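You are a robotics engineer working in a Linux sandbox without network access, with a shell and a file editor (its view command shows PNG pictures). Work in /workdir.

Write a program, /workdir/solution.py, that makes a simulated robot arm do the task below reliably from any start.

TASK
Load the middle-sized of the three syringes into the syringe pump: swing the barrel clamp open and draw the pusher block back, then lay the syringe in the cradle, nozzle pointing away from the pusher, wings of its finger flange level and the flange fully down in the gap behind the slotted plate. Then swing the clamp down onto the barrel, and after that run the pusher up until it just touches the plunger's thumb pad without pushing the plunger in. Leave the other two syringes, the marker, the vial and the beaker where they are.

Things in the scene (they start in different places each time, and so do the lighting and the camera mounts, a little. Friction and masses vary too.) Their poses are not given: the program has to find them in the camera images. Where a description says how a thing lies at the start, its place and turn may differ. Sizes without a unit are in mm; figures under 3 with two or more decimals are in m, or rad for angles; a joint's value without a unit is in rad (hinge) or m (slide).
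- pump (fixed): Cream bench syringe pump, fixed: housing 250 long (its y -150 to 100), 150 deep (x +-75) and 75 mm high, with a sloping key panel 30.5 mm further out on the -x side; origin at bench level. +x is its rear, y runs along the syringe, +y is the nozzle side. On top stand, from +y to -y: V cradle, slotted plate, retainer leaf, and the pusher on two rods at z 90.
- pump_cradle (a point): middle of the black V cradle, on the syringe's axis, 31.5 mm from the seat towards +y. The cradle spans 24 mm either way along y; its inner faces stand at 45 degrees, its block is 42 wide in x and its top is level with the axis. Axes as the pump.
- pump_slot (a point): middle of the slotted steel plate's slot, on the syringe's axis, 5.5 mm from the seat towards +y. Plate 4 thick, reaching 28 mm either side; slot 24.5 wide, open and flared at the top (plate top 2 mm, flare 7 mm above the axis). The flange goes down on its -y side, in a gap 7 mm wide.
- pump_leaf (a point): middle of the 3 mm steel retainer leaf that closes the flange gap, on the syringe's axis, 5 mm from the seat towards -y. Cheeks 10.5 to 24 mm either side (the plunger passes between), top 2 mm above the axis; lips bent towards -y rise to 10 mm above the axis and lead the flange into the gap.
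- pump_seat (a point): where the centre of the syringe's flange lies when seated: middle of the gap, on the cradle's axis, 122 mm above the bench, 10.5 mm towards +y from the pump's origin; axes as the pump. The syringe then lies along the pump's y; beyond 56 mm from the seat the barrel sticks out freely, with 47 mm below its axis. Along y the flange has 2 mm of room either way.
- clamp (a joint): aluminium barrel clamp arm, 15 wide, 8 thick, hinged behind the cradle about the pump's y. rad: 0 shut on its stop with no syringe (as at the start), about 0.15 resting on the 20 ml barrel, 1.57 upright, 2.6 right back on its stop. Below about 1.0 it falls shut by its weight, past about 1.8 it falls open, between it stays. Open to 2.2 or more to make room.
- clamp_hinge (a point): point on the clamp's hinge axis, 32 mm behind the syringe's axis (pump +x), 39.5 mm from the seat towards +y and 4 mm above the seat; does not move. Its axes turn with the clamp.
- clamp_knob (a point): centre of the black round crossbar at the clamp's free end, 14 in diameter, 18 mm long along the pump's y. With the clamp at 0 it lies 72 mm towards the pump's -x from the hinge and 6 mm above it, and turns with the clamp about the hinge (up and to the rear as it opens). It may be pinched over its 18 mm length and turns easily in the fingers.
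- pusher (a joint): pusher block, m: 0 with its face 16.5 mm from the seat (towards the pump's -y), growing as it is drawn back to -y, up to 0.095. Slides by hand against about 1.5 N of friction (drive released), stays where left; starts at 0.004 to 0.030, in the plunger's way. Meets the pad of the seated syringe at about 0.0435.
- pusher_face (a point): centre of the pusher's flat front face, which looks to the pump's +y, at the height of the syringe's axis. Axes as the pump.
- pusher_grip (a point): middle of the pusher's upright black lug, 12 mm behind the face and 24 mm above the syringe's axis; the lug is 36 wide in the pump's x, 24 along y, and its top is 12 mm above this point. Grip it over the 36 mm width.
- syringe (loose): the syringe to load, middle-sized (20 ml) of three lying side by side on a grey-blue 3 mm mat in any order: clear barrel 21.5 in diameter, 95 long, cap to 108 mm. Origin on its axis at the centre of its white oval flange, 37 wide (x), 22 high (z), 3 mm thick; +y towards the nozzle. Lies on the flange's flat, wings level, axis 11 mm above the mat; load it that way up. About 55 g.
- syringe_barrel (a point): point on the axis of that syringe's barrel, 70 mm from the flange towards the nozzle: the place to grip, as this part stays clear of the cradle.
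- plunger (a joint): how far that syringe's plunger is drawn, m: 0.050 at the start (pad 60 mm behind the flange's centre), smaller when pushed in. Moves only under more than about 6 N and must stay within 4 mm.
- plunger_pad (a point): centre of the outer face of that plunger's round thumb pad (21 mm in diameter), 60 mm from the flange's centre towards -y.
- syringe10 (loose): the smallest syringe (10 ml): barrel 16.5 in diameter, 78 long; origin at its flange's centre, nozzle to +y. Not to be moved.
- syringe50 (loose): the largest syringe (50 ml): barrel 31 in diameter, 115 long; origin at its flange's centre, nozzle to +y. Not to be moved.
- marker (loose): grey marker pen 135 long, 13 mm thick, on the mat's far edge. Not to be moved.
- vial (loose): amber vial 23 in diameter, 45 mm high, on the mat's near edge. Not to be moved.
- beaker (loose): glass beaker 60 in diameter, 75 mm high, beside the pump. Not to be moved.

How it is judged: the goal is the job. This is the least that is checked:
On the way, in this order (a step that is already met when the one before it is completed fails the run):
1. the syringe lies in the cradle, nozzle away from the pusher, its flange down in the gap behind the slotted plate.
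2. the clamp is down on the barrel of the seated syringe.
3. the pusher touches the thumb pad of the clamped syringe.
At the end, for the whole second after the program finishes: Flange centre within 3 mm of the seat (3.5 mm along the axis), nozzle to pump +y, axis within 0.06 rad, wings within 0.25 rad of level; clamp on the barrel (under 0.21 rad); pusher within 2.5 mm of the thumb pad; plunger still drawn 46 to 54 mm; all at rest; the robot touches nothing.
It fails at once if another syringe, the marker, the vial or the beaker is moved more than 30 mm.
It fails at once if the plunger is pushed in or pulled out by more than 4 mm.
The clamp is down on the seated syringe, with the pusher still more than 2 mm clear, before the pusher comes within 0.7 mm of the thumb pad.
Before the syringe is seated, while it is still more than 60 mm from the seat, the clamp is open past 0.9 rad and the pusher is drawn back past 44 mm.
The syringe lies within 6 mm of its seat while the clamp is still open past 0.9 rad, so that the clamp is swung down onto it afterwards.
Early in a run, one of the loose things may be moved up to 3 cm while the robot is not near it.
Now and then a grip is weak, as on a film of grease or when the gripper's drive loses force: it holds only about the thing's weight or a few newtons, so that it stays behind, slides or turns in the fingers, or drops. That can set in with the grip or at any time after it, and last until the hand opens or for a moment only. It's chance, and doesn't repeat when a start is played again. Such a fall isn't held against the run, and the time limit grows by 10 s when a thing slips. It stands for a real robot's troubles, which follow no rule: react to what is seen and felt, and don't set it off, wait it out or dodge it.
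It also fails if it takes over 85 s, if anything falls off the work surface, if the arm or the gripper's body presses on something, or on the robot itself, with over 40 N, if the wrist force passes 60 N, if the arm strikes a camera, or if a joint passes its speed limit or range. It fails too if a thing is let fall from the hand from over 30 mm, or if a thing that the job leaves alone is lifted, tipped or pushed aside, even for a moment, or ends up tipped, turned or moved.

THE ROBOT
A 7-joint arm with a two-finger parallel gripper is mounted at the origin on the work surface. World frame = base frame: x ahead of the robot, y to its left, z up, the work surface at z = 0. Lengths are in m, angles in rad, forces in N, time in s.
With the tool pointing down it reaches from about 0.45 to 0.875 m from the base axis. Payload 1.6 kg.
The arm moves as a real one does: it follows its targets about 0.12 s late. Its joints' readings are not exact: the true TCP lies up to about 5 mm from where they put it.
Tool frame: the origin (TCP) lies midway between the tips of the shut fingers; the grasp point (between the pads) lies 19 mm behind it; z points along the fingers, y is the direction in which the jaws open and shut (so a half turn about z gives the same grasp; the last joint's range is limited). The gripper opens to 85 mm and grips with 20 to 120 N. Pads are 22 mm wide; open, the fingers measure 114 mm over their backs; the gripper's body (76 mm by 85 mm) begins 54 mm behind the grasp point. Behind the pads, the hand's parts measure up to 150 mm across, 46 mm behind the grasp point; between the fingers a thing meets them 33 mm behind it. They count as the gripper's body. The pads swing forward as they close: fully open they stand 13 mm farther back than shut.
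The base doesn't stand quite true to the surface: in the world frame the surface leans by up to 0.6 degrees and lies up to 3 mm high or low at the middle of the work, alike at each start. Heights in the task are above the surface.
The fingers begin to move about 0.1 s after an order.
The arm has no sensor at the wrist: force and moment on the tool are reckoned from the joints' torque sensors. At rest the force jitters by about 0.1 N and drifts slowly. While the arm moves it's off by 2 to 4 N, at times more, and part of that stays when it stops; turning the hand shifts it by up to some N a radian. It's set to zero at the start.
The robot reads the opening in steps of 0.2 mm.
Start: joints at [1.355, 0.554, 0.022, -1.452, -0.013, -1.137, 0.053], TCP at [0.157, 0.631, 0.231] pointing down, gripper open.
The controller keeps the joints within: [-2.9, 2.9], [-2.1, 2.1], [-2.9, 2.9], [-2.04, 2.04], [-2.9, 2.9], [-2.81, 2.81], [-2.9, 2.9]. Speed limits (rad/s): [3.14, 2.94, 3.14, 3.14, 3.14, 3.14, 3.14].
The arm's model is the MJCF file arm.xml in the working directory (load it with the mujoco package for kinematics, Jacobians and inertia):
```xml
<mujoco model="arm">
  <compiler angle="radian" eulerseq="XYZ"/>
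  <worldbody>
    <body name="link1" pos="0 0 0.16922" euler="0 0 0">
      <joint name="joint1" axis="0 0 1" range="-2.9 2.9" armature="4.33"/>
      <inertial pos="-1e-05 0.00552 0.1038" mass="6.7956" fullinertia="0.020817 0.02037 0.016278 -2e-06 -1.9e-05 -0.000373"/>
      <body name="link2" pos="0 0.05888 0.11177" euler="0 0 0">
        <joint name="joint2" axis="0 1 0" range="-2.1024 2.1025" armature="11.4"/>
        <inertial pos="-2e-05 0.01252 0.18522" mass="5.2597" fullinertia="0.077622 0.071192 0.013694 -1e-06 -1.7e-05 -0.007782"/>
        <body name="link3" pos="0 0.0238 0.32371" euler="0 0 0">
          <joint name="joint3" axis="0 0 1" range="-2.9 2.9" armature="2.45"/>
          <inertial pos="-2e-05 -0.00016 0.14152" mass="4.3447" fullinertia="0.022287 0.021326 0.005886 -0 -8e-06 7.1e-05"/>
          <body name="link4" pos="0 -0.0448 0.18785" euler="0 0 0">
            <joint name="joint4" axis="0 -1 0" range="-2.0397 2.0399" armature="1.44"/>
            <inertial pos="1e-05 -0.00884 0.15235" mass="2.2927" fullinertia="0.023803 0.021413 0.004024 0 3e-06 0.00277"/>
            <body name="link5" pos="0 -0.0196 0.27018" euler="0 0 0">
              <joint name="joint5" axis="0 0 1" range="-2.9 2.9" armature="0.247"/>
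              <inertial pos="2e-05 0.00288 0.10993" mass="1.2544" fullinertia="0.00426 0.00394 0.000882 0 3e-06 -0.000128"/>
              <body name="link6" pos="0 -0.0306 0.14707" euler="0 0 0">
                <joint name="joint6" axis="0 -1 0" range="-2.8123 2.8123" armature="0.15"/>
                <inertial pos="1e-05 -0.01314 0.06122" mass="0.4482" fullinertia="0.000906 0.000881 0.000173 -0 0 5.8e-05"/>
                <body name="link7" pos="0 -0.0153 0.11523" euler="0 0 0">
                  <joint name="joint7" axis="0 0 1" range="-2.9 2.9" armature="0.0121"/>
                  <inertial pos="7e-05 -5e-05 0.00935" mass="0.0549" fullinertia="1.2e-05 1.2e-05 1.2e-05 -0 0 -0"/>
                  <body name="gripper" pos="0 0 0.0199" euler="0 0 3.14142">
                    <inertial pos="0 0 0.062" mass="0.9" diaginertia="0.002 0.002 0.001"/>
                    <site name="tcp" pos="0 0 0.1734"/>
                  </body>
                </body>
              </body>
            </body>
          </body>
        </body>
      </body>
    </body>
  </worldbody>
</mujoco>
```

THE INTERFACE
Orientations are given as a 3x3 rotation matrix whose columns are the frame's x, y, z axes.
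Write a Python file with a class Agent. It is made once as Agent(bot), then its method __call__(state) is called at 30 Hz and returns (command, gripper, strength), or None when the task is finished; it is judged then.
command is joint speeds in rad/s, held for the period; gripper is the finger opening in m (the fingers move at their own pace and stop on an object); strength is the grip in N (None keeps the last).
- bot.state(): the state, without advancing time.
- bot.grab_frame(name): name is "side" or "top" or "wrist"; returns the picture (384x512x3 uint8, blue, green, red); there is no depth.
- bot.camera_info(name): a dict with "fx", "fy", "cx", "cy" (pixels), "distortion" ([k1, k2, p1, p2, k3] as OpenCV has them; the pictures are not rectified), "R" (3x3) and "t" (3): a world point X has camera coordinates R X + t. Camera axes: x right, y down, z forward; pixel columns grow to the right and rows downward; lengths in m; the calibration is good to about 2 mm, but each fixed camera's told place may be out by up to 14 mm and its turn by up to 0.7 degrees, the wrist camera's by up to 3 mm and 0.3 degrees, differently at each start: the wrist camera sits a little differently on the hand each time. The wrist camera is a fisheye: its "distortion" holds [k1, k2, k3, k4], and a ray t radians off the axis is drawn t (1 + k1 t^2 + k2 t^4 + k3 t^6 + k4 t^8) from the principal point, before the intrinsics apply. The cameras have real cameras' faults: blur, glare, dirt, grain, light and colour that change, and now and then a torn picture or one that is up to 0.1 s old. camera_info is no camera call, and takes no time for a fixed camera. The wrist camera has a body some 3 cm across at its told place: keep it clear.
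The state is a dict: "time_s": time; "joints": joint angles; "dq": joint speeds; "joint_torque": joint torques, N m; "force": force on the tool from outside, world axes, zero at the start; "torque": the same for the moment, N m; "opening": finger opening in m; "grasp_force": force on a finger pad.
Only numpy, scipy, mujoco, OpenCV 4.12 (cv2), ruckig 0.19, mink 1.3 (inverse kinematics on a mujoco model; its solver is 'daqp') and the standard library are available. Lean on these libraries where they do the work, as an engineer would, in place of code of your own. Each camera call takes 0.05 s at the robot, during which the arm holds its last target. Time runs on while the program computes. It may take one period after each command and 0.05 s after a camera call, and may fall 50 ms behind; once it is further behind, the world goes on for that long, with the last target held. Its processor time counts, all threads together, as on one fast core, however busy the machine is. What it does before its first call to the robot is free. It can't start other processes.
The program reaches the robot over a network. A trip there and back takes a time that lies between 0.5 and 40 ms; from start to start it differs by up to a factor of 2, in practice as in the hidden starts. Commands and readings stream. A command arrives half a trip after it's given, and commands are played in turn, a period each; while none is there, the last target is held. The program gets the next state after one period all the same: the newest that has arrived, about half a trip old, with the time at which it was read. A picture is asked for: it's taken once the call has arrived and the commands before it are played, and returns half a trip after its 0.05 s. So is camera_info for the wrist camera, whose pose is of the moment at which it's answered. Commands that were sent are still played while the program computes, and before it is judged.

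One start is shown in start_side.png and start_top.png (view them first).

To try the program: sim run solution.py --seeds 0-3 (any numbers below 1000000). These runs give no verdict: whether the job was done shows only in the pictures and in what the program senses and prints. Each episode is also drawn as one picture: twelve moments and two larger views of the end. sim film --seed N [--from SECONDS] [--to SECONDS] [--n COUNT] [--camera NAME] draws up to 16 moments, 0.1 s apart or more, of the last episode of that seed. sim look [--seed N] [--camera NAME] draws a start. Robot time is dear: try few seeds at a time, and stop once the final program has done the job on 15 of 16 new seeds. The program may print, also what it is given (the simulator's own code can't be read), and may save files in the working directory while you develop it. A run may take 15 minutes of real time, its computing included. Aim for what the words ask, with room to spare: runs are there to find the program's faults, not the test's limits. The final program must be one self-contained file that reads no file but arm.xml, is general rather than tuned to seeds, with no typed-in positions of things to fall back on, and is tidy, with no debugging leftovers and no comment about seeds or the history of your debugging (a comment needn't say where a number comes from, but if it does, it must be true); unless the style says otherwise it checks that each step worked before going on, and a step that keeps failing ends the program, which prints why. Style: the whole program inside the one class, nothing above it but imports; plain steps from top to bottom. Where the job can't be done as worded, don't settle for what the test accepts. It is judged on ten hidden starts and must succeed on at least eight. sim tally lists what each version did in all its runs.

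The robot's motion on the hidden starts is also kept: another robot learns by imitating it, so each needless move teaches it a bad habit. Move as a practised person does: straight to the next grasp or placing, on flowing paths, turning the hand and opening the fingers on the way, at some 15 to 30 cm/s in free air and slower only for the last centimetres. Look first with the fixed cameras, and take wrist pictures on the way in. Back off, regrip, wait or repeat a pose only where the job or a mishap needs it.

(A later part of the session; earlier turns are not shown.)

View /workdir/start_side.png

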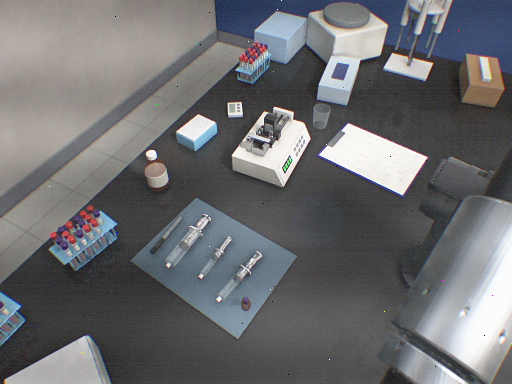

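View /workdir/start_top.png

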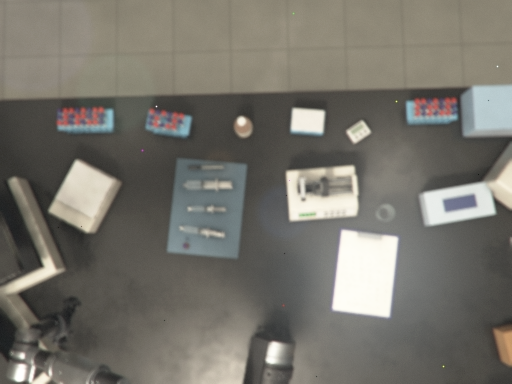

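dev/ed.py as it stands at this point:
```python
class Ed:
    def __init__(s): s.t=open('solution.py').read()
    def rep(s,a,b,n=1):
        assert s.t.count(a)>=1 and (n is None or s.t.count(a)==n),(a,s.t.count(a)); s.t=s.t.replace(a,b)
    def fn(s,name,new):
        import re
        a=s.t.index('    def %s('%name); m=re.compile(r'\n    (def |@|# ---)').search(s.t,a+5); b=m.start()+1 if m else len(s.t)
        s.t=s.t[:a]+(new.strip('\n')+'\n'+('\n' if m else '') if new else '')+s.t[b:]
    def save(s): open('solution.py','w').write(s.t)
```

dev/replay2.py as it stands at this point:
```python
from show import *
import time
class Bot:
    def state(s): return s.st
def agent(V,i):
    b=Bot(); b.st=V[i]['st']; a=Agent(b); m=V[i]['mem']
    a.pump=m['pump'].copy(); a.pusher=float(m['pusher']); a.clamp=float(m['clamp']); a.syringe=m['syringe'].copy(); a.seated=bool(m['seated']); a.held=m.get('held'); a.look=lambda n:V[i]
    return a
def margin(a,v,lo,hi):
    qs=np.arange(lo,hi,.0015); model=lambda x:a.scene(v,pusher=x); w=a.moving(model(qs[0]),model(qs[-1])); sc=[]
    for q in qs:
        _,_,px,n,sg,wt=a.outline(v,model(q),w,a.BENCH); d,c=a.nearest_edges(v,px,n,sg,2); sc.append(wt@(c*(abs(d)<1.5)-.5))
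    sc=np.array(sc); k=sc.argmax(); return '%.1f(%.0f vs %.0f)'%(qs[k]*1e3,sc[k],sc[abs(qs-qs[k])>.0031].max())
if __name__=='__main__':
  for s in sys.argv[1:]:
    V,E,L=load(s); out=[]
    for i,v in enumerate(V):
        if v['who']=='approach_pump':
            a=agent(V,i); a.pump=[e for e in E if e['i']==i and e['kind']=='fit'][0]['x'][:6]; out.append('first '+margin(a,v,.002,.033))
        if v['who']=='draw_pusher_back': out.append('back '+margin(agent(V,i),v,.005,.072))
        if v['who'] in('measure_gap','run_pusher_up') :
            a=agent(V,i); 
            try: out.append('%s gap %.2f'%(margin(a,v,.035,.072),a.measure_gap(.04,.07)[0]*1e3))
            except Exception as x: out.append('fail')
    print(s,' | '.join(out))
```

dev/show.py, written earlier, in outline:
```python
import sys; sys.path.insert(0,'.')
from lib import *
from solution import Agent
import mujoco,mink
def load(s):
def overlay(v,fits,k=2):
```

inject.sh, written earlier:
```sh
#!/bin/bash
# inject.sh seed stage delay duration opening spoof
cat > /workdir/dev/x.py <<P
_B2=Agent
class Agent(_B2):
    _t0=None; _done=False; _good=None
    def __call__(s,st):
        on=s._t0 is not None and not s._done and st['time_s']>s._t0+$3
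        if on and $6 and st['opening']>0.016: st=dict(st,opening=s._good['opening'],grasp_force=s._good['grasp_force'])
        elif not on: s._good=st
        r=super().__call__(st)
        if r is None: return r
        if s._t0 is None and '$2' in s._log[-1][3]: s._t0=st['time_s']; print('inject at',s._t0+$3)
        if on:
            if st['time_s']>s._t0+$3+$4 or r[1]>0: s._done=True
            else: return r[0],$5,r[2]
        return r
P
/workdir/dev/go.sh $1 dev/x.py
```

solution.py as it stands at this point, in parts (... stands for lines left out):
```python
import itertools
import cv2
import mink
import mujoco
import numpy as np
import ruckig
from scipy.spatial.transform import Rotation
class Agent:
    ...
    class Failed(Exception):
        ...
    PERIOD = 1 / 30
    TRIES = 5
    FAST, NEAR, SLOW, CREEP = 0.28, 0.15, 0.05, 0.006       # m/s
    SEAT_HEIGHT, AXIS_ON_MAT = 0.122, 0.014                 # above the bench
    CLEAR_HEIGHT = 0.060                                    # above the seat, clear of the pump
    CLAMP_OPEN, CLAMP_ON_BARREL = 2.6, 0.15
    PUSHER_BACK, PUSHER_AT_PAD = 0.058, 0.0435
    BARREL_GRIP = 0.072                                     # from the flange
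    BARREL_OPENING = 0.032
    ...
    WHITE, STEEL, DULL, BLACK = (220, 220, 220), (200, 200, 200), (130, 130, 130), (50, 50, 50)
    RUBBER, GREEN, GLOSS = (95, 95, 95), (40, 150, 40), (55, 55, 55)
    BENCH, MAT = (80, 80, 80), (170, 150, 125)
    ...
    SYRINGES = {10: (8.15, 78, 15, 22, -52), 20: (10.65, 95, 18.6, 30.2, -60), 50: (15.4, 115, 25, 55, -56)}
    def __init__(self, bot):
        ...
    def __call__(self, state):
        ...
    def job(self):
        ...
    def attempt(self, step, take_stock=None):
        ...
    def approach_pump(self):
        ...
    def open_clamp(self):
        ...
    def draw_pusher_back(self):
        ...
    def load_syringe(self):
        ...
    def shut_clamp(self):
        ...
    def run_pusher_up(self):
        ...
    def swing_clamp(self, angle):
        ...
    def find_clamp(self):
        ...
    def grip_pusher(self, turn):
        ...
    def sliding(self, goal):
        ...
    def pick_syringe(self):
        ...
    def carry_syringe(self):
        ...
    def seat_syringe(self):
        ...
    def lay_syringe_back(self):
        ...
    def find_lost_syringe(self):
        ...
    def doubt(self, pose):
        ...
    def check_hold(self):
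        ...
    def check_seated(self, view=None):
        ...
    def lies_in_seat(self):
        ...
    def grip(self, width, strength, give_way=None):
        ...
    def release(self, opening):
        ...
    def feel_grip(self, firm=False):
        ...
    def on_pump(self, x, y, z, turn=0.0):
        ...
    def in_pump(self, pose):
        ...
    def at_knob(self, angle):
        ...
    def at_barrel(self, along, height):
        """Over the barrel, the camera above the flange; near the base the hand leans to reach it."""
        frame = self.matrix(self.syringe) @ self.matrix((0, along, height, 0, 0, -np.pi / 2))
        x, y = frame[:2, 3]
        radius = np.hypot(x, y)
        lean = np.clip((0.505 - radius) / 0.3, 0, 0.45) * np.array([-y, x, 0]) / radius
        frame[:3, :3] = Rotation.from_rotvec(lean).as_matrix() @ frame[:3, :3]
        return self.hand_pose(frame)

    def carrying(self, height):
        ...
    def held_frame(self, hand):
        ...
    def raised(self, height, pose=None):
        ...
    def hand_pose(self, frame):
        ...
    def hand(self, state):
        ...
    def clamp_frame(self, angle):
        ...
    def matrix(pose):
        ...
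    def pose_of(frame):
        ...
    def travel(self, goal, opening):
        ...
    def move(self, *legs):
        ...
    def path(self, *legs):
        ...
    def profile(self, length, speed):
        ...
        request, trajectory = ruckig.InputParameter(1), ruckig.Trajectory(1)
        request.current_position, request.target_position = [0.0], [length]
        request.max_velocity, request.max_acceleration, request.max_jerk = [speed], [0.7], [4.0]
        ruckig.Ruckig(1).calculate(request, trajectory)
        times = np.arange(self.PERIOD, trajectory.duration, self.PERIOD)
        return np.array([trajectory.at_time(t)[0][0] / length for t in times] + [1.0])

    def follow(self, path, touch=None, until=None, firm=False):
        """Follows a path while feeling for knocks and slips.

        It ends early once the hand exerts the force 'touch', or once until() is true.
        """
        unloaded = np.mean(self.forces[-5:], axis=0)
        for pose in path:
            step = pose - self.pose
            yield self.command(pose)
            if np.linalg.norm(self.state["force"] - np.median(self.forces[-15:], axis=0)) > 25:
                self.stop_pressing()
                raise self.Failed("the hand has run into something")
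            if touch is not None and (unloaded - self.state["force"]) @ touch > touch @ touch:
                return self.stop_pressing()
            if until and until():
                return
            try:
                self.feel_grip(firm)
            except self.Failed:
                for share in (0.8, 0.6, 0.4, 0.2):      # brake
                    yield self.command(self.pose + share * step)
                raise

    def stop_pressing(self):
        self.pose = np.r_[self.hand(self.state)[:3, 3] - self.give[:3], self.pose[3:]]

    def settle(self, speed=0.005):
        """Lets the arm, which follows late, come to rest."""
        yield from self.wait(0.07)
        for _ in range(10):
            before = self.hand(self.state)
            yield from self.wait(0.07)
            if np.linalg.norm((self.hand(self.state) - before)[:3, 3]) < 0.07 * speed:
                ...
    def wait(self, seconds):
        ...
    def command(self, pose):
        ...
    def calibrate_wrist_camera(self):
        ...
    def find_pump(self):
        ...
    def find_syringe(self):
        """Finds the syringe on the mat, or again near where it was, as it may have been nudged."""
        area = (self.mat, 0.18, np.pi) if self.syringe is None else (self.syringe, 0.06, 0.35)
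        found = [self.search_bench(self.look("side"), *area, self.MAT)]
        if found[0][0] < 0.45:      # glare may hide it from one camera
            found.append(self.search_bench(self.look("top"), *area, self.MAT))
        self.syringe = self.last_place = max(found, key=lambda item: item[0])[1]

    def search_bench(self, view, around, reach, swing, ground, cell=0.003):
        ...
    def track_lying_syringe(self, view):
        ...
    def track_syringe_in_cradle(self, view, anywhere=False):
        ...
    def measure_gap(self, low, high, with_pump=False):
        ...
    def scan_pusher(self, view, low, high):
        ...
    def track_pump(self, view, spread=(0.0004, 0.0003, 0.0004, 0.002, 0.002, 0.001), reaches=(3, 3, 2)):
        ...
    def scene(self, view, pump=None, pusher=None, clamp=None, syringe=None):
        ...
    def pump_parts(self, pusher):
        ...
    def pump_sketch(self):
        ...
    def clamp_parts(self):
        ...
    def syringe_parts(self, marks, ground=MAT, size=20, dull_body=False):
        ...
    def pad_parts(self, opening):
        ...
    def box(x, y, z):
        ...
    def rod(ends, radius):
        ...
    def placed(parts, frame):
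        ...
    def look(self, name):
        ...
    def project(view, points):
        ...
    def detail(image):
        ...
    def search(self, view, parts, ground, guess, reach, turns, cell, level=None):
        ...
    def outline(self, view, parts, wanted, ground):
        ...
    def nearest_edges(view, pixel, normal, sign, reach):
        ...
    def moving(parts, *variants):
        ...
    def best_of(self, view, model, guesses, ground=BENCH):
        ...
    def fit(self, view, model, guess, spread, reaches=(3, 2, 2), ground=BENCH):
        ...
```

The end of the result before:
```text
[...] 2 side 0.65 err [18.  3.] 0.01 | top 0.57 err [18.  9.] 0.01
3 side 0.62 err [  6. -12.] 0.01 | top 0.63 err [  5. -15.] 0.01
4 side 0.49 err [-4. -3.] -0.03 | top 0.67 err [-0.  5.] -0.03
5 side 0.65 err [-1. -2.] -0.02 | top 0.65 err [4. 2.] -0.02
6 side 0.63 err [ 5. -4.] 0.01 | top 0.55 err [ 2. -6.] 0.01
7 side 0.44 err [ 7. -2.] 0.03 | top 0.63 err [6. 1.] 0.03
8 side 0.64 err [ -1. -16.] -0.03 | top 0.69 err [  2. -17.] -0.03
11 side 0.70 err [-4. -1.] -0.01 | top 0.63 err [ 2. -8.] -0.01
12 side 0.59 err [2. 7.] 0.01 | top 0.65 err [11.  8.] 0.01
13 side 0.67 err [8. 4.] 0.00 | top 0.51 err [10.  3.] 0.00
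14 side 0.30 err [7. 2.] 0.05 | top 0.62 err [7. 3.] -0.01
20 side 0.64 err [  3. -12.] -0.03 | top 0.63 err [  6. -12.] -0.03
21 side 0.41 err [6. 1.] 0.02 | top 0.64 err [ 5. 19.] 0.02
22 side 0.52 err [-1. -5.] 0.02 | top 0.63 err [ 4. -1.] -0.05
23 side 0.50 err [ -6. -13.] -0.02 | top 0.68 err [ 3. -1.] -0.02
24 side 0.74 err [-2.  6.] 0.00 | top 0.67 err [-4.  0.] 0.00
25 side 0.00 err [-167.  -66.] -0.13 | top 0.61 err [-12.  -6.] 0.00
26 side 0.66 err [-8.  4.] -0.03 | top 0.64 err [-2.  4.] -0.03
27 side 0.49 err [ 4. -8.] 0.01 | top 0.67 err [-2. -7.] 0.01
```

```bash
cd /workdir && python - <<'E'
import sys; sys.path.insert(0,'dev')
from ed import Ed
e=Ed()
e.rep('''found = [self.search_bench(self.look("side"), *area, self.MAT)]''','''found = [self.search_bench(self.look("top"), *area, self.MAT)]''')
e.rep('''found.append(self.search_bench(self.look("top"), *area, self.MAT))''','''found.append(self.search_bench(self.look("side"), *area, self.MAT))''')
e.save()
E
cat > dev/t13.py <<'E'
from replay2 import *
V,E,L=load(25)
for z in (.007,.04,.1,.18):
    b=Bot(); b.st=V[0]['st']; a=Agent(b); out=[]
    for p in a.path((np.array([.55*np.cos(.35),.55*np.sin(.35),z,0,0,-1.1]),.28,0)): a.command(p)
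    for r in np.arange(.55,.36,-.002):
        p=np.array([r*np.cos(.35),r*np.sin(.35),z,0,0,-1.1])
        for _ in range(4): a.command(p)
        h=a.hand({'joints':a.target.q})
        if round(r*1000)%20==0: out.append('%.2f:%.1f/%.2f/q4 %.2f'%(r,np.linalg.norm(h[:3,3]-p[:3])*1e3,np.arccos(min(1,h[2,2])),a.target.q[3]))
    print(z,' '.join(out[2:]))
for s in [1,2,3,4,5,6,7,8,11,12,13,14,20,21,22,23,24,25,26,27]:
    V,E,L=load(s)
    t=[e for e in E if 'syringe' in e['who'] and e['kind']=='fit' and len(e['x'])==6 and abs(e['x'][2]-.014)<.005 and e['match']>.6][0]['x']
    print(s,'%.3f'%np.hypot(*(A.matrix(t)@[0,.072,0,1])[:2]),end='; ')
E
python dev/t13.py
```

```text
0.007 0.50:0.0/0.00/q4 -2.02 0.48:0.0/0.00/q4 -2.02 0.46:0.0/0.00/q4 -2.02 0.44:0.0/0.00/q4 -2.02 0.42:0.0/0.00/q4 -2.02 0.40:0.3/0.00/q4 -2.02 0.38:85.9/0.16/q4 -2.02 0.36:120.2/0.23/q4 -2.02
0.04 0.50:0.0/0.00/q4 -2.01 0.48:0.0/0.00/q4 -2.02 0.46:0.0/0.00/q4 -2.02 0.44:0.0/0.00/q4 -2.02 0.42:0.0/0.00/q4 -2.02 0.40:0.0/0.00/q4 -2.02 0.38:83.5/0.16/q4 -2.02 0.36:113.8/0.23/q4 -2.02
0.1 0.50:0.0/0.00/q4 -1.98 0.48:0.0/0.00/q4 -2.02 0.46:0.0/0.00/q4 -2.02 0.44:0.0/0.00/q4 -2.02 0.42:0.0/0.00/q4 -2.02 0.40:0.0/0.00/q4 -2.02 0.38:14.2/0.02/q4 -2.02 0.36:115.9/0.22/q4 -2.02
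0.18 0.50:0.0/0.00/q4 -1.91 0.48:0.0/0.00/q4 -1.96 0.46:0.0/0.00/q4 -2.01 0.44:0.0/0.00/q4 -2.02 0.42:0.0/0.00/q4 -2.02 0.40:0.0/0.00/q4 -2.02 0.38:0.0/0.00/q4 -2.02 0.36:0.0/0.00/q4 -2.02
1 0.585; 2 0.538; 3 0.609; 4 0.507; 5 0.620; 6 0.659; 7 0.711; 8 0.705; 11 0.533; 12 0.605; 13 0.570; 14 0.621; 20 0.485; 21 0.647; 22 0.634; 23 0.535; 24 0.513; 25 0.579; 26 0.620; 27 0.652;
```

```bash
cd /workdir && sed -i 's|/ 0.3, 0, 0.45) \* np.array|/ 0.3, 0, 0.18) * np.array|' solution.py && dev/inject.sh 28 seat_syringe 0.0 0.3 0.027 False; python dev/show.py 28 | grep -v lambda | tail -n +12; cp data/m.png data/m28.png; dev/inject.sh 29 carry_syringe 1.2 0.5 0.0214 False; python dev/show.py 29 | grep -v lambda | tail -n +12
```

```text
seed 28: ran (21.48 s, 1.54 s of it while the program computed)
  peaks: {'wrist_N': 32.25, 'joint_speed': 0.55}
  printed:
    inject at 18.8083
    19.7 s, load syringe: it has slipped out of the fingers.
    20.1 s, load syringe: the hand has run into something.
    20.1 s, load syringe: the hand has run into something.
    20.1 s, load syringe: the hand has run into something.
    20.2 s, load syringe: the hand has run into something.
    Giving up: 'load syringe' failed 5 times.
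seed 28 drawn, picture: /workdir/pics/film_38_28.png
1 run
7 14.8 <genexpr> fit track_lying_syringe [431.5 293.4  14.4  -1.6  -0.9 439.6] 0.97 cpu 0.032
7 14.8 <genexpr> fit track_lying_syringe [431.5 293.3  14.   -0.8  -0.4 439.4] 0.96 cpu 0.016
8 16.6 check_hold fit check_hold [ -0.3   0.1  -0.4   1.  -10.2  -6.9] 0.93 cpu 0.028
9 18.9 check_hold fit check_hold [-0.1 -0.   0.   1.1 -6.   1. ] 0.94 cpu 0.036
seed 29: ran (40.55 s, 2.12 s of it while the program computed)
  peaks: {'wrist_N': 12.6, 'joint_speed': 0.69}
  printed:
    inject at 16.675
    23.5 s, load syringe: the grip has gone weak.
    Done: the syringe is seated and clamped, and the pusher touches its thumb pad.
seed 29 drawn, picture: /workdir/pics/film_39_29.png
1 run
7 14.1 <genexpr> fit track_lying_syringe [ 569.8  133.8   14.7   -0.6    0.  6106.9] 0.92 cpu 0.032
7 14.1 <genexpr> fit track_lying_syringe [ 569.8  133.8   14.8   -0.3    0.1 6106.5] 0.89 cpu 0.020
8 15.9 check_hold fit check_hold [-0.1  0.2 -0.2  0.4 -8.4 -5.1] 0.95 cpu 0.031
9 18.8 lay_syringe_back best lay_syringe_back [1520.    6.    8.] 0.00 cpu 0.217
10 24.9 <genexpr> fit track_lying_syringe [ 567.9  117.8   14.1    0.2   -0.  -174.8] 0.92 cpu 0.020
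10 24.9 <genexpr> fit track_lying_syringe [ 568.   117.9   14.5   -0.4    0.1 -174.7] 0.90 cpu 0.012
11 26.8 check_hold fit check_hold [ -0.    0.2   0.2   1.2 -10.7  -5.6] 0.94 cpu 0.028
12 28.6 check_hold fit check_hold [-0.1 -0.1  0.3  1.5 -5.1  1.5] 0.95 cpu 0.036
13 29.7 check_seated best track_syringe_in_cradle [0. 0. 0. 0. 0. 0.] 0.00 cpu 0.108
13 29.7 check_seated fit track_syringe_in_cradle [ 0.4 -0.4 -0.1  5.7  9.3 -2.2] 0.92 cpu 0.056
14 34.1 shut_clamp fit track_pump [ 554.  -124.8  123.8   -3.5    2.8  -79.1   58.7] 0.91 cpu 0.032
14 34.1 shut_clamp fit shut_clamp [148.4] 0.92 cpu 0.028
14 34.1 shut_clamp best track_syringe_in_cradle [ 0. -1.  0.  0.  0.  0.] 0.00 cpu 0.064
14 34.1 shut_clamp fit track_syringe_in_cradle [-0.1 -0.7  0.5 -5.2 27.8  0.1] 0.90 cpu 0.044
15 36.6 measure_gap best scan_pusher [60.2] 0.00 cpu 0.096
15 36.6 measure_gap fit track_pump [ 552.8 -124.6  123.6   -2.1    7.9  -79.5   59.8] 0.92 cpu 0.048
15 36.6 measure_gap fit measure_gap [59.8] 0.84 cpu 0.032
15 36.6 measure_gap best measure_gap [ 0. -1.] 0.00 cpu 0.072
15 36.6 measure_gap fit measure_gap [ 0.1 -1. ] 0.96 cpu 0.036
16 38.1 measure_gap best scan_pusher [42.7] 0.00 cpu 0.124
16 38.1 measure_gap fit measure_gap [43.3] 0.82 cpu 0.032
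16 38.1 measure_gap best measure_gap [0. 0.] 0.00 cpu 0.076
16 38.1 measure_gap fit measure_gap [ 0.1 -0.1] 0.84 cpu 0.040
```

```bash
cd /workdir && python - <<'E'
import sys; sys.path.insert(0,'dev')
from show import *
V,E,L=load(28)
P=A.matrix(V[-1]['mem']['pump'])
for st,p,o,n in L:
    if st['time_s']>18.8: print('%.2f'%st['time_s'],((np.linalg.inv(P)@np.r_[p[:3],1])[:3]*1000).round(1),((np.linalg.inv(P)@A.hand(st))[:3,3]*1000).round(1),st['force'].round(1),'%.1f %.0f'%(st['opening']*1000,st['grasp_force']),n)
E
sim film --seed 28 --from 18.8 --to 20.3 --n 12 --camera wrist
```

```text
18.81 [ 0.  71.9 33.7] [-1.  72.1 34.5] [-2.   1.9 -0.1] 19.8 39 load_syringe/seat_syringe/follow
18.91 [ 0.  71.9 33.5] [-0.2 72.  33.9] [-2.7  2.5  0.3] 19.8 39 load_syringe/seat_syringe/follow
18.94 [ 0.  71.9 33. ] [-0.  72.1 34. ] [-2.9  2.8 -0.2] 19.8 39 load_syringe/seat_syringe/follow
18.98 [ 0.  71.9 32.1] [ 0.1 72.1 34.1] [-3.5  2.9  0.3] 19.8 39 load_syringe/seat_syringe/follow
19.01 [ 0.  71.9 30.6] [ 0.3 72.1 34.1] [-3.5  2.7  0.4] 19.8 39 load_syringe/seat_syringe/follow
19.04 [-0.  71.8 28.5] [ 0.4 72.2 34.1] [-3.8  2.6  0.5] 22.3 0 load_syringe/seat_syringe/follow
19.07 [-0.  71.8 25.9] [ 0.8 72.3 34.1] [-3.1  2.5  0.4] 26.3 0 load_syringe/seat_syringe/follow
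19.11 [-0.  71.8 22.7] [ 1.3 72.3 33.9] [-3.5  2.   1.2] 26.8 0 load_syringe/seat_syringe/follow
19.14 [-0.  71.7 19. ] [ 1.9 72.5 33.1] [-2.9  2.7  0.8] 27.0 0 load_syringe/seat_syringe/follow
19.18 [-0.  71.7 15. ] [ 2.2 72.5 31.6] [-2.4  2.7  2. ] 27.0 0 load_syringe/seat_syringe/follow
19.21 [-0.  71.7 10.8] [ 2.2 72.6 29.4] [-2.1  2.2  2.4] 27.0 0 load_syringe/seat_syringe/follow
19.24 [-0.  71.6  6.9] [ 2.  72.5 26.3] [-2.8  1.6  3.2] 27.0 0 load_syringe/seat_syringe/follow
19.27 [-0.1 71.6  3.5] [ 1.8 72.5 22.6] [-2.6  3.   2.7] 24.6 0 load_syringe/seat_syringe/follow
19.31 [-0.1 71.6  0.7] [ 1.5 72.4 18.5] [-1.5  1.8  2.2] 19.8 0 load_syringe/seat_syringe/follow
19.34 [-0.1 71.6 -1.6] [ 1.1 72.3 14.1] [-2.6  2.6  2.9] 14.9 0 load_syringe/seat_syringe/follow
19.38 [-0.1 71.6 -3.3] [ 0.8 72.1  9.8] [-3.7  1.3  0.6] 10.0 0 load_syringe/seat_syringe/follow
19.41 [-0.1 71.6 -4.4] [ 0.4 72.3  6.1] [-3.6 10.9 20.2] 5.1 14 load_syringe/seat_syringe/follow
19.44 [-0.1 71.6 -5. ] [ 0.8 73.5  3.5] [-2.  15.3 21.7] 0.9 12 load_syringe/seat_syringe/follow
19.48 [-0.1 71.6 -5. ] [ 1.6 74.8  1.6] [-5.4 19.3 28.1] 0.2 17 load_syringe/lay_syringe_back/wait
19.51 [-0.1 71.6 -5. ] [ 2.2 76.1  0.1] [-2.7 20.1 23.2] 0.2 15 load_syringe/lay_syringe_back/wait
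19.54 [-0.1 71.6 -5. ] [ 2.6 77.2 -1.2] [-1.9 21.4 20.7] 0.0 15 load_syringe/lay_syringe_back/wait
19.57 [-0.1 71.6 -5. ] [ 2.9 78.  -2.1] [ 1.5 19.3 14.9] 0.0 12 load_syringe/lay_syringe_back/wait
19.61 [-0.1 71.6 -5. ] [ 3.6 78.3 -2.6] [ 1.7 19.4 17.6] -0.0 13 load_syringe/lay_syringe_back/wait
19.64 [-0.1 71.6 -5. ] [ 4.1 78.5 -2.8] [ 2.9 20.7 20.1] -0.0 14 load_syringe/lay_syringe_back/wait
19.68 [-0.1 71.6 -5. ] [ 4.5 78.7 -2.8] [ 3.6 20.9 19.3] -0.0 14 release/wait
19.71 [-0.1 71.6 -5. ] [ 4.9 78.9 -2.8] [ 3.9 20.9 18.4] -0.0 14 release
19.74 [-0.1 71.6 -5. ] [ 5.1 79.  -2.8] [ 4.2 21.  18.7] -0.0 14 release
19.77 [-0.1 71.6 -5. ] [ 5.3 79.1 -2.8] [ 5.2 21.3 18.2] -0.0 14 release
19.81 [-0.1 71.6 -5. ] [ 5.3 79.2 -2.8] [ 5.3 21.6 18.1] -0.0 14 release
19.84 [-0.1 71.6 -5. ] [ 6.  79.3 -2.7] [10.2 21.4 16.7] 2.3 14 release
19.88 [-0.1 71.6 -5. ] [ 7.2 79.6 -2.4] [11.  21.9 16.5] 7.0 14 release
19.91 [-0.1 71.6 -5. ] [ 8.  79.9 -2.1] [13.5 25.2 16.9] 11.9 15 release
19.94 [-0.1 71.6 -5. ] [ 8.4 80.5 -2. ] [12.7 26.5 16. ] 17.0 15 release
19.98 [-0.1 71.6 -5. ] [ 8.3 81.1 -2. ] [11.8 26.9 14.8] 21.9 15 release
20.01 [-0.1 71.6 -5. ] [ 7.9 81.3 -2.1] [ 8.3 25.3 13. ] 27.0 14 release
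20.04 [-0.1 71.6 -4.9] [ 6.  79.8 -2.6] [-2.6  8.4  0.4] 31.2 0 find_lost_syringe/travel/follow
20.07 [ 3.  76.8 -3.6] [ 3.  76.8 -3.6] [-2.1  3.3 -0.3] 31.9 0 find_lost_syringe/travel/follow
20.11 [ 1.3 74.2 -4.6] [ 1.3 74.2 -4.6] [-1.9  1.7  0.5] 31.9 0 find_lost_syringe/travel/follow
20.14 [ 0.7 72.9 -5.1] [ 0.7 72.9 -5.1] [-2.1  1.4  1.2] 31.9 0 find_lost_syringe/travel/follow
20.18 [ 0.7 72.6 -5.3] [ 0.7 72.6 -5.3] [-1.5  2.2  0.8] 31.9 0 
picture: /workdir/pics/part_5_28.png
```

View /workdir/pics/part_5_28.png

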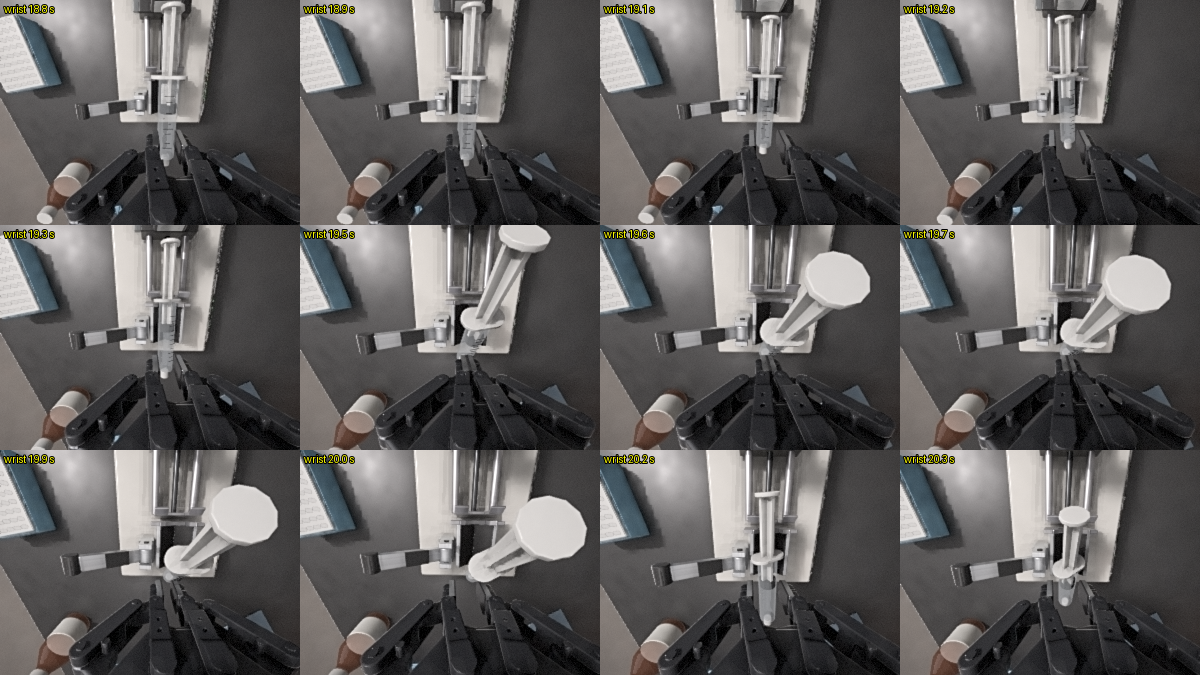

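```bash
cd /workdir && cat > dev/e9.py <<'E'
import sys; sys.path.insert(0,'dev')
from ed import Ed
e=Ed()
e.fn('follow','''
    def follow(self, path, touch=None, until=None, firm=False):
        """Follows a path while feeling for knocks and slips.

        It ends early once the hand exerts the force 'touch', or once until() is true.
        """
        unloaded = np.mean(self.forces[-5:], axis=0)
        for pose in path:
            step = pose - self.pose
            yield self.command(pose)
            force, lately = self.state["force"], np.median(self.forces[-15:], axis=0)
            if np.linalg.norm(force - lately) > 25 and force @ force > lately @ lately:
                self.halt()
                raise self.Failed("the hand has run into something")
            if touch is not None and (unloaded - force) @ touch > touch @ touch:
                return self.halt()
            if until and until():
                return
            try:
                self.feel_grip(firm)
            except self.Failed:
                if touch is None:       # there is room to brake
                    for share in (0.8, 0.6, 0.4, 0.2):
                        yield self.command(self.pose + share * step)
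                else:
                    self.halt()
                raise
''')
e.rep('''    def stop_pressing(self):
''','''    def halt(self):
        """Takes the target back to where the hand is."""
''')
e.save()
E
python dev/e9.py; dev/inject.sh 28 seat_syringe 0.0 0.13 0.024 False; python dev/show.py 28 | grep -v lambda | tail -n +14; sim film --seed 28 --from 18.8 --to 24.8 --n 16 --camera wrist
```

```text
seed 28: ran (45.06 s, 1.97 s of it while the program computed)
  peaks: {'wrist_N': 53.59, 'joint_speed': 0.69}
  printed:
    inject at 18.3083
    27.1 s, load syringe: the hand has run into something.
    Done: the syringe is seated and clamped, and the pusher touches its thumb pad.
seed 28 drawn, picture: /workdir/pics/film_40_28.png
1 run
8 16.1 check_hold fit check_hold [ -0.3   0.1  -0.4   1.2 -10.3  -7.1] 0.92 cpu 0.030
9 18.4 check_hold fit check_hold [-0.1 -0.1 -0.   1.3 -4.9  1.3] 0.94 cpu 0.040
10 22.6 lay_syringe_back best lay_syringe_back [1520.    6.   16.] 0.00 cpu 0.307
11 28.4 <genexpr> fit track_lying_syringe [431.4 292.7  14.3  -1.4  -0.6 416.5] 0.96 cpu 0.028
11 28.4 <genexpr> fit track_lying_syringe [431.4 292.6  13.9  -0.6  -0.3 416.5] 0.96 cpu 0.016
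12 30.2 check_hold fit check_hold [ -0.4   0.1  -0.4   0.9 -10.6  -6.8] 0.92 cpu 0.039
13 32.5 check_hold fit check_hold [-0.1 -0.1  0.   1.4 -6.2  1.2] 0.94 cpu 0.036
14 33.6 check_seated best track_syringe_in_cradle [0. 0. 0. 0. 0. 0.] 0.00 cpu 0.052
14 33.6 check_seated fit track_syringe_in_cradle [  0.1  -0.2  -0.8   4.7 -20.5   1.4] 0.94 cpu 0.028
15 37.8 shut_clamp fit track_pump [ 595.4  -95.   123.7   -4.4   -0.3 -176.    58.1] 0.88 cpu 0.062
15 37.8 shut_clamp fit shut_clamp [138.3] 0.94 cpu 0.024
15 37.8 shut_clamp best track_syringe_in_cradle [0. 0. 0. 0. 0. 0.] 0.00 cpu 0.056
15 37.8 shut_clamp fit track_syringe_in_cradle [ -0.2   0.1   0.3  -5.6 -25.1   2.5] 0.82 cpu 0.036
16 40.3 measure_gap best scan_pusher [58.1] 0.00 cpu 0.092
16 40.3 measure_gap fit track_pump [ 594.1  -94.8  123.4   -2.8    4.3 -176.4   58.2] 0.88 cpu 0.044
16 40.3 measure_gap fit measure_gap [58.2] 0.73 cpu 0.032
16 40.3 measure_gap best measure_gap [0. 1.] 0.00 cpu 0.072
16 40.3 measure_gap fit measure_gap [-0.1  0.5] 0.87 cpu 0.032
17 41.9 measure_gap best scan_pusher [41.6] 0.00 cpu 0.156
17 41.9 measure_gap fit measure_gap [42.] 0.72 cpu 0.032
17 41.9 measure_gap best measure_gap [0. 1.] 0.00 cpu 0.076
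17 41.9 measure_gap fit measure_gap [-0.1  0.9] 0.71 cpu 0.036
18 42.7 measure_gap best scan_pusher [40.4] 0.00 cpu 0.032
18 42.7 measure_gap fit measure_gap [41.] 0.70 cpu 0.028
18 42.7 measure_gap best measure_gap [0. 2.] 0.00 cpu 0.048
18 42.7 measure_gap fit measure_gap [-0.   2.1] 0.77 cpu 0.024
picture: /workdir/pics/part_6_28.png
```

View /workdir/pics/part_6_28.png

```bash
cd /workdir && cat > dev/tr.py <<'E'
from show import *
V,E,L=load(sys.argv[1]); a,b=float(sys.argv[2]),float(sys.argv[3])
P=A.matrix(V[-1]['mem']['pump'])
for st,p,o,n in L[::int(sys.argv[4]) if len(sys.argv)>4 else 1]:
    if a<st['time_s']<b: print('%.2f'%st['time_s'],((np.linalg.inv(P)@np.r_[p[:3],1])[:3]*1000).round(1),((np.linalg.inv(P)@A.hand(st))[:3,3]*1000).round(1),st['force'].round(1),'%.1f %.0f'%(st['opening']*1000,st['grasp_force']),n)
E
python dev/tr.py 28 18.3 19.6; python dev/tr.py 28 24 27.3 3
```

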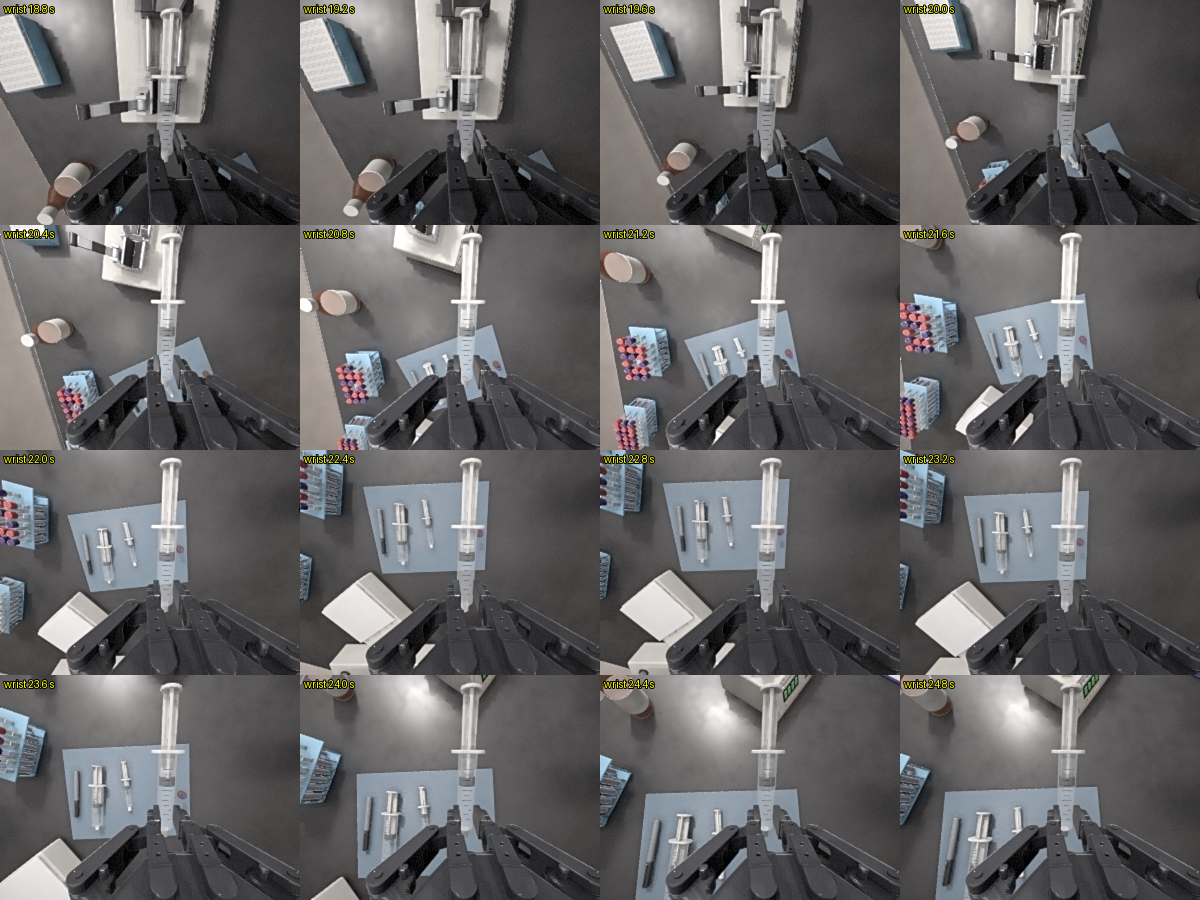

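```text
18.31 [ 0.5 72.2 34.3] [-0.5 72.3 35.2] [-2.7  1.6  1. ] 19.8 39 load_syringe/seat_syringe/follow
18.41 [ 0.5 72.2 34.1] [ 0.3 72.3 34.6] [-2.1  1.6  0.9] 19.8 39 load_syringe/seat_syringe/follow
18.44 [ 0.5 72.2 33.7] [ 0.5 72.3 34.7] [-1.8  1.4  0.7] 19.8 39 load_syringe/seat_syringe/follow
18.48 [ 0.5 72.1 32.8] [ 0.6 72.4 34.7] [-1.6  1.3 -0.1] 19.8 39 load_syringe/seat_syringe/follow
18.51 [ 0.5 72.1 31.3] [ 0.8 72.4 34.8] [-1.9  2.2 -0.1] 19.8 39 load_syringe/seat_syringe/follow
18.54 [ 0.5 72.1 29.2] [ 0.9 72.4 34.7] [-1.8  2.3  0.3] 22.3 0 load_syringe/seat_syringe/follow
18.57 [ 0.5 72.  26.6] [ 1.3 72.5 34.7] [-2.1  2.4  0.3] 21.4 0 load_syringe/seat_syringe/follow
18.61 [ 1.8 72.6 34.4] [ 1.8 72.6 34.4] [-2.5  2.1 -0.2] 17.8 42 load_syringe/lay_syringe_back/wait
18.64 [ 1.8 72.6 34.4] [ 2.3 72.7 33.7] [-3.   2.1  0.9] 17.8 38 load_syringe/lay_syringe_back/wait
18.68 [ 1.8 72.6 34.4] [ 2.4 72.7 32.5] [-2.1  1.4 -0.5] 17.8 38 load_syringe/lay_syringe_back/wait
18.71 [ 1.8 72.6 34.4] [ 2.1 72.6 32. ] [-2.4  1.2  0.7] 17.8 38 load_syringe/lay_syringe_back/wait
18.74 [ 1.8 72.6 34.4] [ 1.7 72.6 32.3] [-2.4  1.9  0.6] 17.8 38 load_syringe/lay_syringe_back/wait
18.77 [ 1.8 72.6 34.4] [ 1.7 72.6 32.8] [-1.8  1.6 -0. ] 17.8 38 load_syringe/lay_syringe_back/wait
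18.81 [ 1.8 72.6 34.5] [ 2.  72.6 33.2] [-1.8  1.7 -0.2] 17.8 38 load_syringe/lay_syringe_back/move/follow
18.84 [ 1.8 72.6 34.6] [ 2.2 72.7 33.6] [-2.1  1.8 -1. ] 17.8 38 load_syringe/lay_syringe_back/move/follow
18.88 [ 1.8 72.6 35.1] [ 2.2 72.7 33.8] [-1.8  2.3 -1.4] 17.8 38 load_syringe/lay_syringe_back/move/follow
18.91 [ 1.8 72.6 36. ] [ 2.2 72.7 34. ] [-2.3  2.1 -0.9] 17.8 38 load_syringe/lay_syringe_back/move/follow
18.94 [ 1.8 72.6 37.5] [ 2.2 72.7 34.1] [-2.4  2.4 -1.3] 17.8 38 load_syringe/lay_syringe_back/move/follow
18.98 [ 1.8 72.6 39.8] [ 2.1 72.7 34.4] [-3.1  2.4 -0.8] 17.8 38 load_syringe/lay_syringe_back/move/follow
19.01 [ 1.7 72.6 42.8] [ 2.  72.6 34.8] [-3.   2.2 -1.1] 17.8 38 load_syringe/lay_syringe_back/move/follow
19.04 [ 1.7 72.6 46.5] [ 1.9 72.6 35.6] [-3.   1.9 -1.7] 17.8 38 load_syringe/lay_syringe_back/move/follow
19.07 [ 1.7 72.6 50.7] [ 1.8 72.6 36.8] [-1.8  2.  -2.5] 17.8 38 load_syringe/lay_syringe_back/move/follow
19.11 [ 1.7 72.5 55.4] [ 1.7 72.5 38.7] [-2.4  1.2 -1.4] 17.8 38 load_syringe/lay_syringe_back/move/follow
19.14 [ 1.7 72.5 60.3] [ 1.7 72.5 41.4] [-2.1  2.6 -2.5] 17.8 38 load_syringe/lay_syringe_back/move/follow
19.18 [ 1.7 72.5 65.3] [ 1.7 72.5 44.7] [-2.   2.5 -1.4] 17.8 38 load_syringe/lay_syringe_back/move/follow
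19.21 [ 1.6 72.5 70.3] [ 1.8 72.5 48.7] [-2.   1.9 -1.3] 17.8 38 load_syringe/lay_syringe_back/move/follow
19.24 [ 1.5 72.6 75.3] [ 1.9 72.5 53.3] [-2.9  1.6 -0.6] 17.8 38 load_syringe/lay_syringe_back/move/follow
19.27 [ 1.2 73.  80.3] [ 2.1 72.5 58.2] [-2.5  2.8 -0.8] 17.8 38 load_syringe/lay_syringe_back/move/follow
19.31 [ 0.6 73.7 85.3] [ 2.3 72.6 63.5] [-1.5  1.7 -1. ] 17.8 38 load_syringe/lay_syringe_back/move/follow
19.34 [-0.4 74.8 90.3] [ 2.3 72.5 68.7] [-2.6  2.5  0.1] 17.8 38 load_syringe/lay_syringe_back/move/follow
19.38 [-1.8 76.6 95.3] [ 2.3 72.5 74. ] [-3.6  1.2 -1.9] 17.8 38 load_syringe/lay_syringe_back/move/follow
19.41 [ -3.7  78.9 100.3] [ 2.1 72.5 79.1] [-1.1  0.9 -0.8] 17.8 38 load_syringe/lay_syringe_back/move/follow
19.44 [ -6.   81.8 105.3] [ 1.7 72.6 84.1] [-0.8  0.5 -1.6] 17.8 38 load_syringe/lay_syringe_back/move/follow
19.48 [ -8.7  85.1 110.3] [ 0.8 73.2 89. ] [-2.4  0.8 -1.3] 17.8 38 load_syringe/lay_syringe_back/move/follow
19.51 [-11.6  88.7 115.3] [-0.4 74.5 93.8] [-0.6 -0.2 -1.7] 17.8 38 load_syringe/lay_syringe_back/move/follow
19.54 [-14.7  92.5 120.3] [-2.2 76.4 98.6] [-1.5 -0.  -1.7] 17.8 38 load_syringe/lay_syringe_back/move/follow
19.57 [-17.8  96.3 125.3] [ -4.3  79.  103.4] [-0.3  0.2 -1.4] 17.8 38 load_syringe/lay_syringe_back/move/follow
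24.02 [-200.3  314.    39.1] [-210.2  328.8   55. ] [-4.3  3.   0.5] 17.8 38 load_syringe/lay_syringe_back/move/follow
24.12 [-194.2  305.5   29.2] [-203.9  320.    44.7] [-3.3  1.1 -0.3] 17.8 38 load_syringe/lay_syringe_back/move/follow
24.22 [-189.7  299.2   21.9] [-197.7  311.3   34.5] [-3.6  2.2  0.1] 17.8 38 load_syringe/lay_syringe_back/move/follow
24.32 [-187.9  296.7   18.9] [-192.6  303.8   25.4] [-4.8  2.2 -1.2] 17.8 38 load_syringe/lay_syringe_back/move/follow
24.42 [-187.7  296.3   18.5] [-189.6  299.2   19.7] [-3.5  1.9  0.3] 17.8 38 load_syringe/lay_syringe_back/move/follow
24.52 [-188.   296.9   18.4] [-188.2  297.7   18.5] [-4.2  2.7  0. ] 17.8 38 load_syringe/lay_syringe_back/follow
24.62 [-190.6  300.5   17.8] [-187.8  297.7   18.5] [-4.5  2.5  1. ] 17.8 38 load_syringe/lay_syringe_back/follow
24.72 [-195.7  307.7   16.2] [-188.7  298.2   18. ] [-3.3  1.6  2.1] 17.8 38 load_syringe/lay_syringe_back/follow
24.82 [-201.2  315.5   14.1] [-192.6  303.1   16.8] [-2.8  1.3 -0.3] 17.8 38 load_syringe/lay_syringe_back/follow
24.92 [-206.6  323.2   11.5] [-197.7  311.3   15.4] [-2.8  2.1  0.1] 17.8 38 load_syringe/lay_syringe_back/follow
25.02 [-212.   330.7    8.5] [-203.2  319.7   13.7] [-1.8  1.3  0. ] 17.8 38 load_syringe/lay_syringe_back/follow
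25.12 [-217.1  338.1    5.1] [-208.8  327.7   11.2] [-2.   1.1  1.2] 17.8 38 load_syringe/lay_syringe_back/follow
25.22 [-222.1  345.2    1.3] [-214.2  335.1    7.6] [-2.5  0.5  0.7] 17.8 38 load_syringe/lay_syringe_back/follow
25.32 [-227.   352.    -2.9] [-219.4  342.3    3.6] [-2.   0.3  0.8] 17.8 38 load_syringe/lay_syringe_back/follow
25.42 [-231.6  358.6   -7.4] [-224.3  349.2   -0.5] [-3.  -0.1 -0.1] 17.8 38 load_syringe/lay_syringe_back/follow
25.52 [-236.   364.9  -12.4] [-229.   355.9   -5. ] [-2.8  1.3  1.3] 17.8 38 load_syringe/lay_syringe_back/follow
25.62 [-240.3  370.9  -17.6] [-233.6  362.4   -9.7] [-2.4 -0.2  0.5] 17.8 38 load_syringe/lay_syringe_back/follow
25.72 [-244.2  376.6  -23.2] [-237.9  368.5  -14.8] [-2.3  1.9  1.4] 17.8 38 load_syringe/lay_syringe_back/follow
25.82 [-247.9  381.9  -29. ] [-242.   374.3  -20.2] [-2.9  0.8 -0.1] 17.8 38 load_syringe/lay_syringe_back/follow
25.92 [-251.4  386.8  -35.2] [-245.8  379.8  -25.9] [-2.8  1.5 -0.2] 17.8 38 load_syringe/lay_syringe_back/follow
26.02 [-254.6  391.3  -41.6] [-249.4  385.   -31.9] [-3.9  0.5  1.4] 17.8 38 load_syringe/lay_syringe_back/follow
26.12 [-257.5  395.5  -48.2] [-252.5  390.2  -38. ] [-2.8  0.4  0.3] 17.8 38 load_syringe/lay_syringe_back/follow
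26.22 [-260.1  399.2  -55.1] [-255.6  395.3  -44.3] [-2.2 -0.7 -0.3] 17.8 38 load_syringe/lay_syringe_back/follow
26.32 [-262.4  402.5  -62.1] [-259.   399.4  -51.2] [-3.   0.2  0.7] 17.8 38 load_syringe/lay_syringe_back/follow
26.42 [-264.3  405.4  -69.3] [-261.5  402.5  -58.3] [-2.3  1.8  0.3] 17.8 38 load_syringe/lay_syringe_back/follow
26.52 [-266.   407.8  -76.7] [-263.4  405.2  -65.5] [-2.   0.9  1.4] 17.8 38 load_syringe/lay_syringe_back/follow
26.62 [-267.3  409.7  -84.1] [-265.1  407.5  -72.8] [-1.7  0.3  2. ] 17.8 38 load_syringe/lay_syringe_back/follow
26.72 [-268.3  411.2  -91.7] [-266.4  409.5  -80.3] [-2.6  1.6  1.1] 17.8 38 load_syringe/lay_syringe_back/follow
26.82 [-269.   412.2  -99.3] [-267.6  411.1  -87.8] [-1.9  1.7  0.1] 17.8 38 load_syringe/lay_syringe_back/follow
26.92 [-269.3  412.7 -106.5] [-268.3  412.4  -95.4] [-2.6 -0.3  0.5] 17.8 38 load_syringe/lay_syringe_back/follow
27.02 [-269.4  412.9 -110.8] [-268.8  413.  -102.9] [-2.6  1.   0.9] 17.8 38 load_syringe/lay_syringe_back/follow
27.12 [-268.9  413.1 -107. ] [-268.7  413.1 -107.6] [-15.9   0.4  71.2] 17.8 54 release
27.22 [-268.9  413.1 -107. ] [-268.6  413.3 -106.9] [-7.1  0.1 15.4] 17.8 42 release
```

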